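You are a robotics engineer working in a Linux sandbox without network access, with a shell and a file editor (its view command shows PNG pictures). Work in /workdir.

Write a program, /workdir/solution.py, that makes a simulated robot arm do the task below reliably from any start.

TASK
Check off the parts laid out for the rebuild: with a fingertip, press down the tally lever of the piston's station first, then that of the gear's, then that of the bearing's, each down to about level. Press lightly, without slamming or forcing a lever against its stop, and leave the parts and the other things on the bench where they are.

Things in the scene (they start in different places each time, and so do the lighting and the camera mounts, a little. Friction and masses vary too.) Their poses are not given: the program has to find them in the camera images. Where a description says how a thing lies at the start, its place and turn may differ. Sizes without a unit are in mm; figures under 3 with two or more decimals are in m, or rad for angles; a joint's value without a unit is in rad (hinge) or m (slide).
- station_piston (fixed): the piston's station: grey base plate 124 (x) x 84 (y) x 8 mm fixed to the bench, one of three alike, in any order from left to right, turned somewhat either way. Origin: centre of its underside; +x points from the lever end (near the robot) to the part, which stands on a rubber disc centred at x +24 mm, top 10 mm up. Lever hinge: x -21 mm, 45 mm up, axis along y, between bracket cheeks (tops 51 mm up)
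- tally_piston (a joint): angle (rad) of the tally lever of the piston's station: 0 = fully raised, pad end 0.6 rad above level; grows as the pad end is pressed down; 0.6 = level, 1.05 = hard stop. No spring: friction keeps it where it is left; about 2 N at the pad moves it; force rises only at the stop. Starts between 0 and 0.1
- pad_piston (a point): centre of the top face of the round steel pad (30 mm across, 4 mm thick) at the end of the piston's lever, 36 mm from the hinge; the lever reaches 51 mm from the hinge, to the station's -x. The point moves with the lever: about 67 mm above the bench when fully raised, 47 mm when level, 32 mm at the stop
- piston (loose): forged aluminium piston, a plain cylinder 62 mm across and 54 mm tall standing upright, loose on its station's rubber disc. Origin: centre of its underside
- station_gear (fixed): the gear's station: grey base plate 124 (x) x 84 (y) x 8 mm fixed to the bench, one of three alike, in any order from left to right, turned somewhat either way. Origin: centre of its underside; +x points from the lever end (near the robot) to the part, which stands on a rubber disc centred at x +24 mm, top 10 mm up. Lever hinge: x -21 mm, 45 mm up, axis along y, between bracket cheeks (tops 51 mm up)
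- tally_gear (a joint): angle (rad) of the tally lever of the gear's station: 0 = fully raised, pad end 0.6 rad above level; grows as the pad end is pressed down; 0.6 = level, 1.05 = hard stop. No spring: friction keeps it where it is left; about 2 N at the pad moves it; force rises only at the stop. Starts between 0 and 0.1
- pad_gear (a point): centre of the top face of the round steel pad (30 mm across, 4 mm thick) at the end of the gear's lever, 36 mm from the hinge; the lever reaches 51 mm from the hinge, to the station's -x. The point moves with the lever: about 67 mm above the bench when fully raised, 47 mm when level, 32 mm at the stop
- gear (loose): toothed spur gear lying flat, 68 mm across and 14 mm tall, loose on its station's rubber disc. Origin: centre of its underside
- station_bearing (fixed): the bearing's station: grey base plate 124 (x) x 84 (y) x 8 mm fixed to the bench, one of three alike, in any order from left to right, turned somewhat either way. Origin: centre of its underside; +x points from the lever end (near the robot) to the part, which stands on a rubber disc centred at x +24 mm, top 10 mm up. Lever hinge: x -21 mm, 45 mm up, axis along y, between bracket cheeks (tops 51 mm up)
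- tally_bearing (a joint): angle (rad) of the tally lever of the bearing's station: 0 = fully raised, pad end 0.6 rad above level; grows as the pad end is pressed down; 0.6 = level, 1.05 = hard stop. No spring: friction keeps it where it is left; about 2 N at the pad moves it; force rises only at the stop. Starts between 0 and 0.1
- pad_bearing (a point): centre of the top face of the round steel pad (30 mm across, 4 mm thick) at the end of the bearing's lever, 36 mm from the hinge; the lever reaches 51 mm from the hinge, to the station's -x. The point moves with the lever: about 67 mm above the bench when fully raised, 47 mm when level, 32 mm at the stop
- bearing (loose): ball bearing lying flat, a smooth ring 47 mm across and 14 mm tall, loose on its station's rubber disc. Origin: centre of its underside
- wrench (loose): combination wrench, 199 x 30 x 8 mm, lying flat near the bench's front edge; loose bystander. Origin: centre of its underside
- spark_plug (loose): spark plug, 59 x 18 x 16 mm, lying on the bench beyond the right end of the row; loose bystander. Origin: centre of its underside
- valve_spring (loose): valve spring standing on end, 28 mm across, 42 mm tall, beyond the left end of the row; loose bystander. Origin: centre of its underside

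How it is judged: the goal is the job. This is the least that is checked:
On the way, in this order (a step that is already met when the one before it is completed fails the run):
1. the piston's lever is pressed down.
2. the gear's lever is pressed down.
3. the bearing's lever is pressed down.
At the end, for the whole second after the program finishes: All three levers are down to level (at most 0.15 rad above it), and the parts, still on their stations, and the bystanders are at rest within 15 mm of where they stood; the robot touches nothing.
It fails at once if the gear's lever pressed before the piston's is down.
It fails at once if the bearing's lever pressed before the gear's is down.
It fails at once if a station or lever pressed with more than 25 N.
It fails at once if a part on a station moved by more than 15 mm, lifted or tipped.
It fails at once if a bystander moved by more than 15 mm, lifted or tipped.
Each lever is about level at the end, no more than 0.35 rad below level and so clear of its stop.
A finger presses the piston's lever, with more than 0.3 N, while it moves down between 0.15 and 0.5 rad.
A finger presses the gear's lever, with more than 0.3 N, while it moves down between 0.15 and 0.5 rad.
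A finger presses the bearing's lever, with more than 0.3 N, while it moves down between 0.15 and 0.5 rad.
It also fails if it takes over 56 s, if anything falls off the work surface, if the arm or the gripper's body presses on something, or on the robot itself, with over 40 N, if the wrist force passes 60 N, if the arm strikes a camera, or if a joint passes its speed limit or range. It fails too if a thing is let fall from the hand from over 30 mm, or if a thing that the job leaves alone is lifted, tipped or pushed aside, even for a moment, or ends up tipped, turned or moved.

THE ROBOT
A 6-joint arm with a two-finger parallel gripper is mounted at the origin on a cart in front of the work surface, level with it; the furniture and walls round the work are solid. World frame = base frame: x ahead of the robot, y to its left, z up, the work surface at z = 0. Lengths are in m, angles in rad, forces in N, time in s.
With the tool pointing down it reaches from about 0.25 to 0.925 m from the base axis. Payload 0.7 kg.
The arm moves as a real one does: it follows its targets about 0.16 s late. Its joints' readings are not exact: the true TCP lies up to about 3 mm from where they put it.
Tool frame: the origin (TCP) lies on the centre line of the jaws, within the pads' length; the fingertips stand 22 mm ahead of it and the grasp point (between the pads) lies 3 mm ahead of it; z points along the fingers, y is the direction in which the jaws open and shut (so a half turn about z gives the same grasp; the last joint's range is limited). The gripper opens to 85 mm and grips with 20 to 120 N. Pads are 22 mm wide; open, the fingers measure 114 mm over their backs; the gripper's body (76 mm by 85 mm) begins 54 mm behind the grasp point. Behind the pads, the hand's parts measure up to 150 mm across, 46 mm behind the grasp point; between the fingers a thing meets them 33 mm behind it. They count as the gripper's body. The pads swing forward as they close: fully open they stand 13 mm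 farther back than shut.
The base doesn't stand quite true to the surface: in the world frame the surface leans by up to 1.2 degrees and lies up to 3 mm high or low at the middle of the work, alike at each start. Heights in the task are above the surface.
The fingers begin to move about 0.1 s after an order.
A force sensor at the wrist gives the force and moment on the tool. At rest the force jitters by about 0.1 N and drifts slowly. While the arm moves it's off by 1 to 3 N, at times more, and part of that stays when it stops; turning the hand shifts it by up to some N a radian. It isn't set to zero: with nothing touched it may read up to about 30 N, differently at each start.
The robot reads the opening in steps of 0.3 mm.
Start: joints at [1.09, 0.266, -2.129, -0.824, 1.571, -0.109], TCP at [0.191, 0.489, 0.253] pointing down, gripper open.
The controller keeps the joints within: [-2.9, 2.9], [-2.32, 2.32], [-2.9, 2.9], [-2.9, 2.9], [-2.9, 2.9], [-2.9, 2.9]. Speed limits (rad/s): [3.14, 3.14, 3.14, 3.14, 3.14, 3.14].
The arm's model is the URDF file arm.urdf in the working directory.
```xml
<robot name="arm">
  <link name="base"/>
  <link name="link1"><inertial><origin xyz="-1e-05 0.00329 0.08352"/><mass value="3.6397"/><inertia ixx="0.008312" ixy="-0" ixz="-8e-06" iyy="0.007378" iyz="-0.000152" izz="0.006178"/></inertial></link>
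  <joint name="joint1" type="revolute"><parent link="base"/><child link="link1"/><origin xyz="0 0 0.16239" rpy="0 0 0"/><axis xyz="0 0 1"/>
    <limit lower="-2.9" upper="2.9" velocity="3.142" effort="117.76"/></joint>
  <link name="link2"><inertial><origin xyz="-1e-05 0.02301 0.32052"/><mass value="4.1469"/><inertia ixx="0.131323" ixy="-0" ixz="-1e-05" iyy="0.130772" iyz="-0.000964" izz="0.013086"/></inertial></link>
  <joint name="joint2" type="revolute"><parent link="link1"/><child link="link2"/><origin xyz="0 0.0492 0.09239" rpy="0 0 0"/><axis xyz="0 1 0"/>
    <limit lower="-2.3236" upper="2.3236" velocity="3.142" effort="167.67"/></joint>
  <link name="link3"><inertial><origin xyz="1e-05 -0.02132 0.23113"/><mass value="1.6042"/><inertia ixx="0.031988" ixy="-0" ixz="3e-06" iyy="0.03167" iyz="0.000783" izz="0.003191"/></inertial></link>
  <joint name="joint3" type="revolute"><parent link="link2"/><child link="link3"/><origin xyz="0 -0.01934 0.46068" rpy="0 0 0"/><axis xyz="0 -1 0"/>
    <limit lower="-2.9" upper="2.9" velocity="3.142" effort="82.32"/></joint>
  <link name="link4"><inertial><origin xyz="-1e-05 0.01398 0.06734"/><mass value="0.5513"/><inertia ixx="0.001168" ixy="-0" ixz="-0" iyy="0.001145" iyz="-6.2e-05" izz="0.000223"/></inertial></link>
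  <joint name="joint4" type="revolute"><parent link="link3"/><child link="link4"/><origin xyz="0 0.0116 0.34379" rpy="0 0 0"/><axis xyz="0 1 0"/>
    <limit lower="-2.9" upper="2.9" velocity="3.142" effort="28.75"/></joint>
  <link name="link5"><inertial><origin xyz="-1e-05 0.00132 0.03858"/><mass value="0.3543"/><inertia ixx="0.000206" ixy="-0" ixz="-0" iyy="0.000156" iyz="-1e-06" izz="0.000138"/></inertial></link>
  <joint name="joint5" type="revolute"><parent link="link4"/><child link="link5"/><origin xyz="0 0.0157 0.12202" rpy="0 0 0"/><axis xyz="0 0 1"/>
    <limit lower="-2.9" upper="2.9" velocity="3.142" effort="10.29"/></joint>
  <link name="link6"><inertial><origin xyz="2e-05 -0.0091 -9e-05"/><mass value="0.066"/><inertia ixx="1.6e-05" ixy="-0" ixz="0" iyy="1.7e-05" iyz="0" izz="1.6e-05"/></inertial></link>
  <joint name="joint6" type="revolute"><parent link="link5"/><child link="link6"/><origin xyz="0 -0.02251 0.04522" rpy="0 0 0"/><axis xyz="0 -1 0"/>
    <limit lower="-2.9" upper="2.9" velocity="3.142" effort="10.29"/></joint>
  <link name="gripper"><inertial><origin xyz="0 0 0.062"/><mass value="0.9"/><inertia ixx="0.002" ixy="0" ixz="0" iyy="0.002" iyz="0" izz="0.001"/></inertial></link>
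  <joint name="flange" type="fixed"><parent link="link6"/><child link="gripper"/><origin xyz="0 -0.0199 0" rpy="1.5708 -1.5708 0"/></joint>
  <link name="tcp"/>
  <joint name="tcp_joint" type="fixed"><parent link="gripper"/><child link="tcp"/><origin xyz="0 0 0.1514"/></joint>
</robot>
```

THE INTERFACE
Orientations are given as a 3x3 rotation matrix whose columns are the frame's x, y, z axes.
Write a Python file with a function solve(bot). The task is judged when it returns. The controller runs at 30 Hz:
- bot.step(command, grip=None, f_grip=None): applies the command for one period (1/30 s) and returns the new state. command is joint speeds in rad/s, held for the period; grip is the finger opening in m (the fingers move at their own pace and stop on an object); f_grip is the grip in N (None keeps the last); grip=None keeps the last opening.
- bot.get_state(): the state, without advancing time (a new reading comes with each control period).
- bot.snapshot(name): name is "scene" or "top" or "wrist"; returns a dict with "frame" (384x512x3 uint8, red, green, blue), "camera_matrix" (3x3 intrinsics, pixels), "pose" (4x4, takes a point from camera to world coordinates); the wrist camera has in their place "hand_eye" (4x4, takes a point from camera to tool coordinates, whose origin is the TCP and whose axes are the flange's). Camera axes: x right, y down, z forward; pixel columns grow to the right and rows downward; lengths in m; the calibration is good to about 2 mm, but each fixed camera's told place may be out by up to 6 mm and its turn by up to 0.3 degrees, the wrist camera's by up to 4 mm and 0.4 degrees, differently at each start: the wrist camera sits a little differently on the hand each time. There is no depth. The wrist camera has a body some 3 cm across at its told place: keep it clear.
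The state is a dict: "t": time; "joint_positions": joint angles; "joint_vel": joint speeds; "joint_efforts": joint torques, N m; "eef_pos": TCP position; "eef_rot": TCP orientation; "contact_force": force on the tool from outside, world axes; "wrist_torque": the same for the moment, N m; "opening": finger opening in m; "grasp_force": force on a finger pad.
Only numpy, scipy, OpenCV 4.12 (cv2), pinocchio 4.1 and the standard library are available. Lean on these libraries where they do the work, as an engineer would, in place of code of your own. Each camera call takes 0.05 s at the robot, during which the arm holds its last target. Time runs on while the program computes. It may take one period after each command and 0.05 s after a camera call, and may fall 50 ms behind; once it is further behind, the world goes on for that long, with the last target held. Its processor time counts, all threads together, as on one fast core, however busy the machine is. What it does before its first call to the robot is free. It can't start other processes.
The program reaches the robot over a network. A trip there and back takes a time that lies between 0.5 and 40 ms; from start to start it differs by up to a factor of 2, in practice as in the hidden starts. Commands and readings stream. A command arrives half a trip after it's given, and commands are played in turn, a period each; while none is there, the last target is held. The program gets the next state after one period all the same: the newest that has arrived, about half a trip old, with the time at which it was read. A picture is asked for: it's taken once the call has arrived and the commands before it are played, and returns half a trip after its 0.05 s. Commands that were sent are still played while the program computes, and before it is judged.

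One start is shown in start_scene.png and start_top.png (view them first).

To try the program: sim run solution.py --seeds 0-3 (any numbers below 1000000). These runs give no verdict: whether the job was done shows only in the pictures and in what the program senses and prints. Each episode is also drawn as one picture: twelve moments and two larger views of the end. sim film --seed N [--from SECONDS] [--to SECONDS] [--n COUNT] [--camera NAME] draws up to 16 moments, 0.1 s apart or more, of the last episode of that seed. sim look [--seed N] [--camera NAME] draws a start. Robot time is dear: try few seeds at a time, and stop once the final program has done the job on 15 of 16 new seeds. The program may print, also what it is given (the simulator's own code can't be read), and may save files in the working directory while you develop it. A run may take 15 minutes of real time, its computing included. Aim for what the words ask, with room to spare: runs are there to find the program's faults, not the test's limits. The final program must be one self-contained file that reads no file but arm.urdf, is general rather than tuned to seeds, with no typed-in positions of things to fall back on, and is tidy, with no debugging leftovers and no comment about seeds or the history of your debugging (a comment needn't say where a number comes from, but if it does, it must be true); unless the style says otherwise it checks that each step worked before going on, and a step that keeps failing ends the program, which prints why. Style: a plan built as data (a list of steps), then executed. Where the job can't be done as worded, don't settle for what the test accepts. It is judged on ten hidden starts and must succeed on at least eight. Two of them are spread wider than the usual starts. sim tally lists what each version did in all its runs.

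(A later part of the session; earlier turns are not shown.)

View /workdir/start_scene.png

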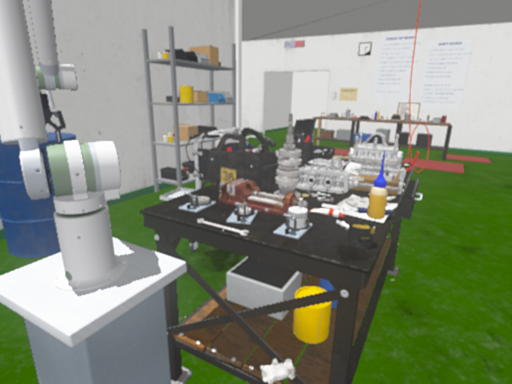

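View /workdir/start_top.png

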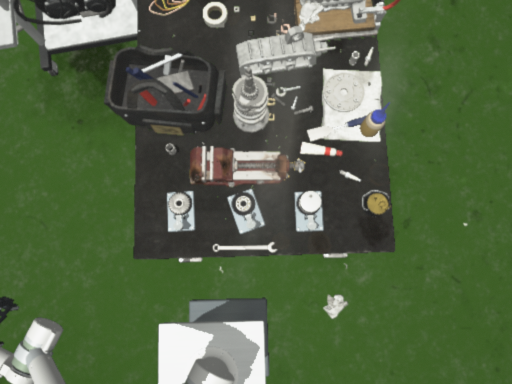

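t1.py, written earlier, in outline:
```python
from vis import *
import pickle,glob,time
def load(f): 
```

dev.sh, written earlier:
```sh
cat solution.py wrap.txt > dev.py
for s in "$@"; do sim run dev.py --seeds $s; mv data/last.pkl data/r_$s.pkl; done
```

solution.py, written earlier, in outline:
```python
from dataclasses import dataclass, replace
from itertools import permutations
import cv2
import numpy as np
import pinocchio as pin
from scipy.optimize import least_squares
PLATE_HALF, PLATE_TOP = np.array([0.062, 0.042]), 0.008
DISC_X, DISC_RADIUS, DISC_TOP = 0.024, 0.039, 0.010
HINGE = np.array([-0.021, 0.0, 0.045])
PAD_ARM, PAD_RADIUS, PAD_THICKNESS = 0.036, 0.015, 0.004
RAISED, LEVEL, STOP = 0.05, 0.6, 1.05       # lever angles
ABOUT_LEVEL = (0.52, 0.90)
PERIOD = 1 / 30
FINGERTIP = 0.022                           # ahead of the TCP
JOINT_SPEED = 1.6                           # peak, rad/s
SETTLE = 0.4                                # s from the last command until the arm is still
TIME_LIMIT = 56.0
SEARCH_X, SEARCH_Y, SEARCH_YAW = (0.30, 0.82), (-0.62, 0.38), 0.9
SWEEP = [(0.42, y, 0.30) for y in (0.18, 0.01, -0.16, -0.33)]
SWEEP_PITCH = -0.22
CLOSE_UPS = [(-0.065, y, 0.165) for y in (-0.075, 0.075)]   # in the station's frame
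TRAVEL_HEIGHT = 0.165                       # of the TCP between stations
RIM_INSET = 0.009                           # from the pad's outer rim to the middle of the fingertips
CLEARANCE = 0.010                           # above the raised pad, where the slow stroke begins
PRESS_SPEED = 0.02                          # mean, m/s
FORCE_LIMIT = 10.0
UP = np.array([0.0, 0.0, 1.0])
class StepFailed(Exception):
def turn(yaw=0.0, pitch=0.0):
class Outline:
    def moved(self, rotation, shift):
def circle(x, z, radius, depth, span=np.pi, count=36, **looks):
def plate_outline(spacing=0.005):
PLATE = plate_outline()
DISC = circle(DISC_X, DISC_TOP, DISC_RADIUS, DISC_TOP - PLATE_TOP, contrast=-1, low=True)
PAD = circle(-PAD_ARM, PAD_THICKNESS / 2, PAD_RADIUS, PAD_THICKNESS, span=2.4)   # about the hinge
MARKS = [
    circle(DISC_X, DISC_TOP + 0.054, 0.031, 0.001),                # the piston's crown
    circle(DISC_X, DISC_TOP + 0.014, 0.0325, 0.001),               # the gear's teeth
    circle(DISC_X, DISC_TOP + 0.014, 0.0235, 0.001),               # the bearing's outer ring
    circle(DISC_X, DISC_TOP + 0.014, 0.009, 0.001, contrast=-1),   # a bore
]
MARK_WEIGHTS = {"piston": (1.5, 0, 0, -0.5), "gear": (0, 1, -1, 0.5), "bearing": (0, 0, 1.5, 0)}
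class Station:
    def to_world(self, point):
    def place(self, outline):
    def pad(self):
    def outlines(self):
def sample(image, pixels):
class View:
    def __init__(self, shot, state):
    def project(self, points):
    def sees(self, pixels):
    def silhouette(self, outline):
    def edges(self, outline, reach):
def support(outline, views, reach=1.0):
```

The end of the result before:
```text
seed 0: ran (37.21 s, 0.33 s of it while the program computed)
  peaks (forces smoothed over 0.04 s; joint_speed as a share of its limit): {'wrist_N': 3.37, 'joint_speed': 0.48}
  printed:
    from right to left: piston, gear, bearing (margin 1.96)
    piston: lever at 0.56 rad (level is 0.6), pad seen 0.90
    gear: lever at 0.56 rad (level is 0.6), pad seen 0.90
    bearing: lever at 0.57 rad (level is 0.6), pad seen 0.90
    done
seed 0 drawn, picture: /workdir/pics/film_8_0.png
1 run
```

```bash
cd /workdir; cat > t2.py <<'E'
import sys,pickle
from solution import *
import t1
def ana(seed):
    shots,log=pickle.load(open(f'data/r_{seed}.pkl','rb'))
    vs=[]
    for n,sh,st in shots: v=View(sh,st); v.frame=sh['frame']; vs.append(v)
    S=sorted([refine(s,vs[:4],(4,3,2),(.01,.01,.005,.2,.02)) for s in search(vs[:4])],key=lambda s:s.origin[1])
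    ims=[]
    for i in range(3):
        c=vs[4+2*i:6+2*i]; s=refine(S[i],c,(6,4,2,1.5),(.005,.005,.005,.1,.03))
        print(seed,S[i].origin.round(4),s.origin.round(4),round(s.yaw,2),round(s.angle,3),[round(float(support(o,c)),2) for o in s.outlines()],np.round([support(s.place(m),vs[:10],2.) for m in MARKS],2)); S[i]=s
        row=[t1.crop(v,s,2,90) for v in c]
        after=[v for v in vs[10:] if min(np.linalg.norm(v.centre-u.centre) for u in c)<.01][-2:]
        if after:
            r,seen=read_lever(s,after); row+=[t1.crop(v,r,2,90) for v in after]
            print('    after',round(r.angle,2),round(seen,2),np.round([support(replace(s,angle=a).pad(),after) for a in np.arange(0,1.1,.1)],2))
        else: row+=[r*0 for r in row]
        ims.append(np.hstack(row))
    return np.vstack(ims),log
if __name__=='__main__':
  for seed in sys.argv[1:]:
    im,log=ana(seed)
    t=np.array([s['t'] for s in log]);F=np.array([s['contact_force'] for s in log]);z=np.array([s['eef_pos'][2] for s in log])
    low=np.where(z<.115)[0]; P=[]
    for seg in np.split(low,np.where(np.diff(low)>1)[0]+1)[:4]:
        if not len(seg): continue
        p=np.full((260,362,3),255,np.uint8); f=F[seg]-F[seg[min(18,len(seg)-1)]]
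        for k in range(-2,6): cv2.line(p,(0,180-30*k),(362,180-30*k),(220,220,220))
        x=np.linspace(0,350,len(seg))
        for k,c in enumerate([(0,0,255),(0,160,0),(255,0,0)]): cv2.polylines(p,[np.c_[x,180-30*f[:,k]].astype(np.int32)],0,c)
        cv2.polylines(p,[np.c_[x,250-(z[seg]-.06)*4000].astype(np.int32)],0,(0,0,0)); P.append(p)
    while len(P)<4: P.append(np.zeros((260,362,3),np.uint8))
    cv2.imwrite(f'a_{seed}.png',np.vstack([im,np.hstack(P)]))
E
python t2.py 0
```

View /workdir/a_0.png

View /workdir/pics/film_8_0.png

```text
0 [ 5.503e-01 -3.781e-01 -5.000e-04] [ 0.551  -0.3777 -0.0022] -0.37 0.012 [0.72, 0.5, 0.89] [0.85 0.5  0.29 0.01]
    after 0.56 0.9 [0.25 0.3  0.38 0.47 0.63 0.91 0.9  0.64 0.29 0.18 0.16]
0 [ 0.4732 -0.0106  0.0012] [ 0.4738 -0.0125 -0.0008] 0.35 0.042 [0.89, 0.66, 0.9] [0.37 0.75 0.12 0.82]
    after 0.56 0.9 [0.22 0.24 0.34 0.48 0.58 0.91 0.9  0.7  0.31 0.2  0.15]
0 [6.094e-01 1.151e-01 2.000e-04] [ 6.088e-01  1.144e-01 -5.000e-04] 0.03 0.034 [0.88, 0.79, 0.9] [0.31 0.26 0.97 0.96]
    after 0.57 0.9 [0.22 0.25 0.36 0.47 0.57 0.91 0.9  0.75 0.29 0.19 0.16]
```

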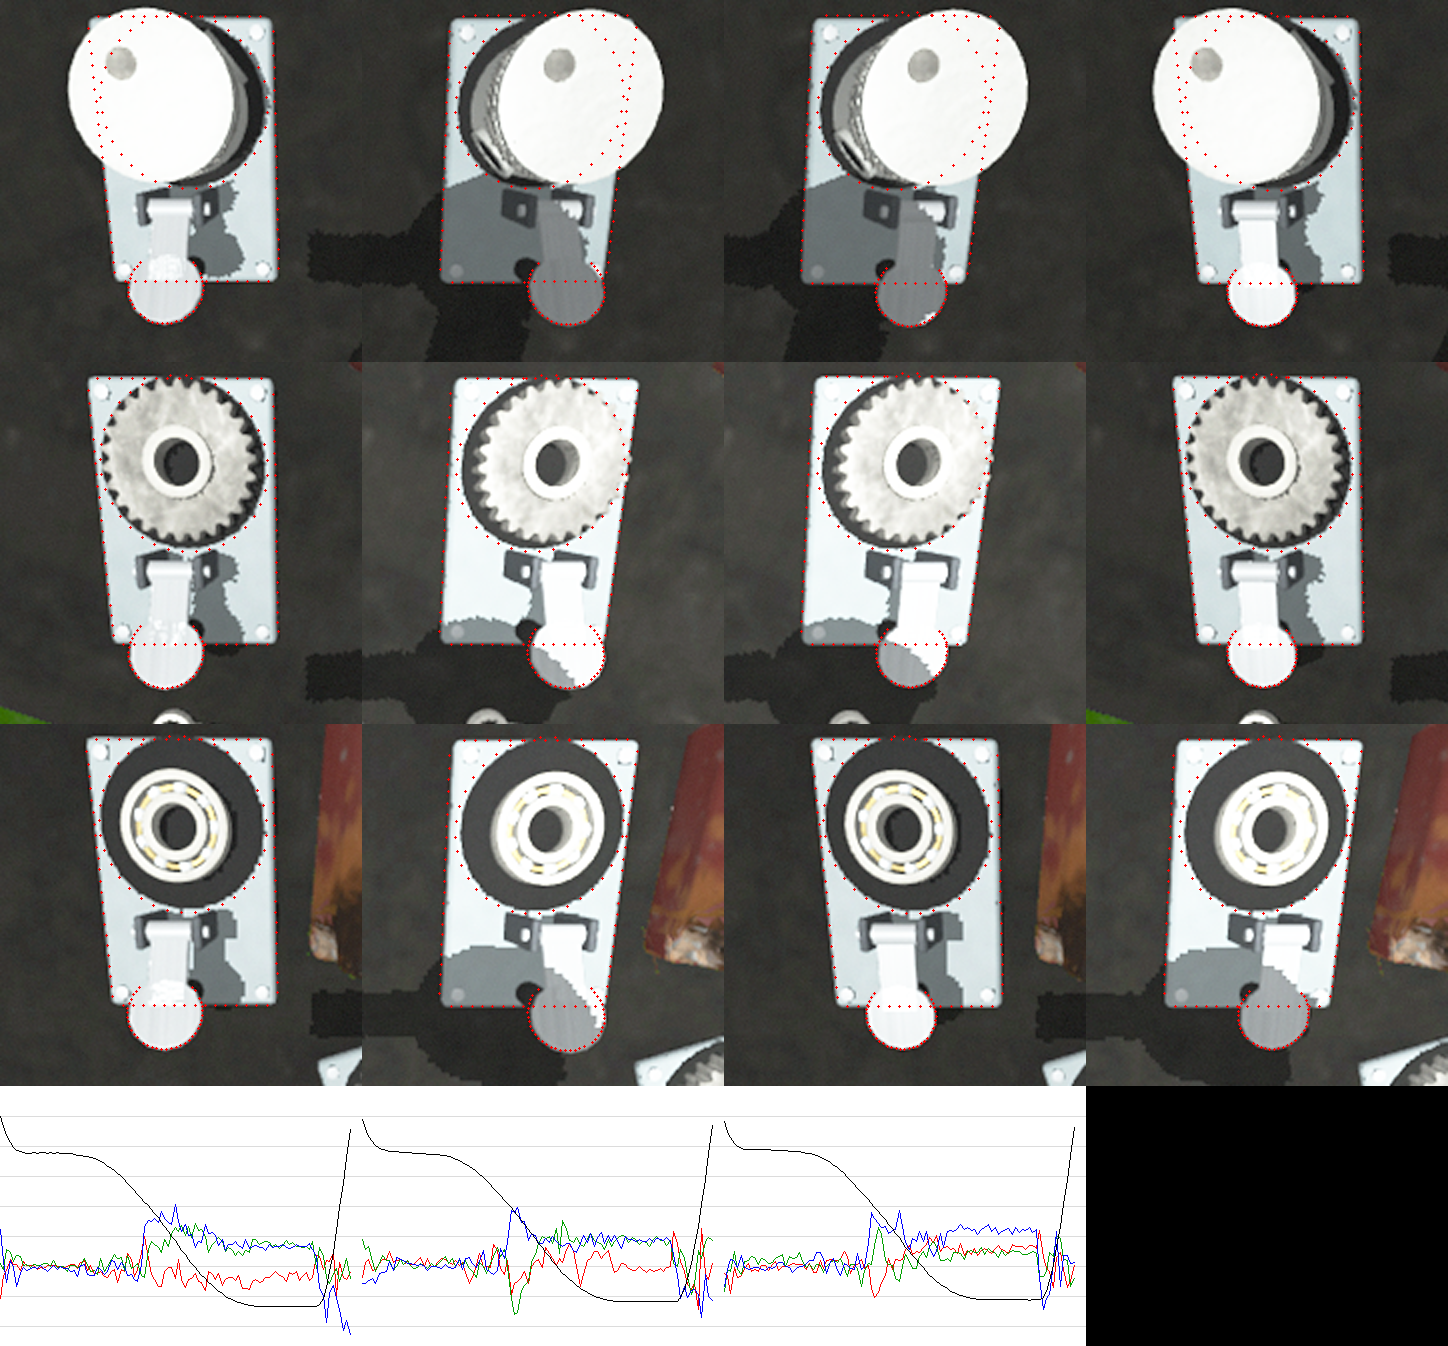

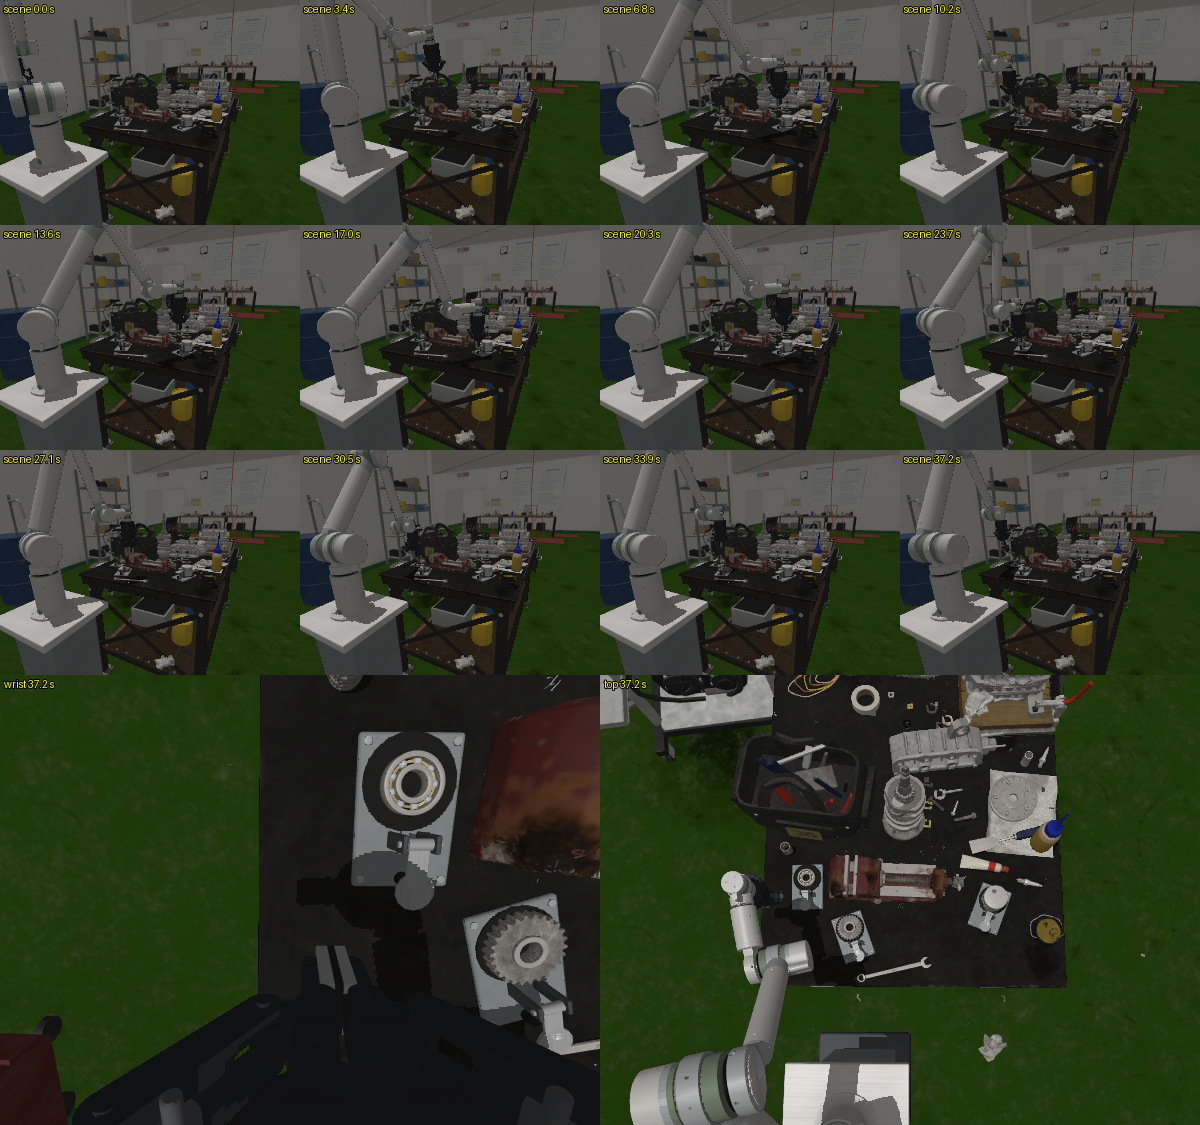

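```bash
cd /workdir; bash dev.sh 40 10 43; python t2.py 40 10 43
```

View /workdir/a_40.png

View /workdir/a_10.png

```text
seed 40: ran (38.54 s, 1.12 s of it while the program computed)
  peaks (forces smoothed over 0.04 s; joint_speed as a share of its limit): {'wrist_N': 2.26, 'joint_speed': 0.47}
  printed:
    from right to left: bearing, gear, piston (margin 1.18)
    piston: lever at 0.68 rad (level is 0.6), pad seen 0.92
    gear: lever at 0.70 rad (level is 0.6), pad seen 0.81
    bearing: lever at 0.71 rad (level is 0.6), pad seen 0.87
    done
seed 40 drawn, picture: /workdir/pics/film_9_40.png
1 run
seed 10: ran (38.83 s, 0.72 s of it while the program computed)
  peaks (forces smoothed over 0.04 s; joint_speed as a share of its limit): {'wrist_N': 4.31, 'joint_speed': 0.47}
  printed:
    from right to left: piston, gear, bearing (margin 1.70)
    piston: lever at 0.63 rad (level is 0.6), pad seen 0.90
    gear: lever at 0.63 rad (level is 0.6), pad seen 0.91
    bearing: lever at 0.64 rad (level is 0.6), pad seen 0.88
    done
seed 10 drawn, picture: /workdir/pics/film_10_10.png
1 run
seed 43: ran (38.15 s, 1.03 s of it while the program computed)
  peaks (forces smoothed over 0.04 s; joint_speed as a share of its limit): {'wrist_N': 2.53, 'joint_speed': 0.47}
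  printed:
    from right to left: bearing, piston, gear (margin 1.93)
    piston: lever at 0.56 rad (level is 0.6), pad seen 0.90
    gear: lever at 0.54 rad (level is 0.6), pad seen 0.89
    bearing: lever at 0.58 rad (level is 0.6), pad seen 0.89
    done
seed 43 drawn, picture: /workdir/pics/film_11_43.png
1 run
40 [ 0.5013 -0.3511 -0.0054] [ 0.5018 -0.3504 -0.0084] -0.17 0.011 [0.88, 0.89, 0.89] [0.38 0.22 1.   1.  ]
    after 0.71 0.87 [0.17 0.15 0.17 0.26 0.38 0.44 0.66 0.89 0.71 0.25 0.17]
40 [ 0.644   0.0461 -0.0023] [ 0.6433  0.0473 -0.0034] -0.26 -0.007 [0.58, 0.42, 0.94] [0.17 0.4  0.12 0.23]
    after 0.7 0.81 [0.23 0.28 0.3  0.37 0.45 0.48 0.78 0.82 0.7  0.29 0.19]
40 [0.4756 0.0844 0.0015] [ 0.4746  0.083  -0.0031] 0.2 0.011 [0.73, 0.46, 0.93] [0.89 0.6  0.19 0.  ]
    after 0.68 0.92 [0.22 0.22 0.26 0.34 0.43 0.55 0.92 0.92 0.64 0.28 0.2 ]
10 [ 0.5331 -0.3732 -0.0037] [ 0.5338 -0.3732 -0.0049] -0.08 0.02 [0.68, 0.51, 0.91] [0.93 0.46 0.22 0.06]
    after 0.63 0.9 [0.2  0.21 0.27 0.39 0.47 0.69 0.91 0.86 0.42 0.21 0.18]
10 [ 0.5906 -0.1272 -0.0029] [ 0.5912 -0.1259 -0.0022] -0.07 0.019 [0.31, 0.04, 0.9] [0.12 0.34 0.15 0.62]
    after 0.63 0.91 [0.22 0.24 0.28 0.4  0.51 0.71 0.91 0.85 0.38 0.23 0.18]
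10 [ 0.6229  0.0992 -0.0016] [ 0.6233  0.1006 -0.0022] -0.55 0.023 [0.67, 0.62, 0.9] [0.29 0.28 0.98 0.94]
    after 0.64 0.88 [0.15 0.17 0.22 0.3  0.42 0.58 0.89 0.86 0.45 0.2  0.17]
43 [ 4.50e-01 -3.41e-01  2.00e-04] [ 0.4512 -0.3403 -0.0041] 0.21 0.034 [0.87, 0.87, 0.87] [0.39 0.21 0.96 0.98]
    after 0.58 0.89 [0.22 0.24 0.35 0.49 0.53 0.89 0.89 0.68 0.29 0.18 0.15]
43 [ 0.5679 -0.148   0.0025] [ 0.568  -0.1477  0.0007] -0.25 0.003 [0.49, 0.26, 0.9] [0.7  0.35 0.25 0.1 ]
    after 0.56 0.9 [0.26 0.32 0.39 0.5  0.67 0.9  0.84 0.5  0.26 0.2  0.16]
43 [0.5167 0.131  0.0037] [5.160e-01 1.314e-01 3.000e-04] 0.15 0.004 [0.89, 0.71, 0.86] [0.32 0.79 0.1  0.86]
    after 0.54 0.89 [0.3  0.34 0.37 0.48 0.61 0.91 0.87 0.56 0.24 0.16 0.14]
```

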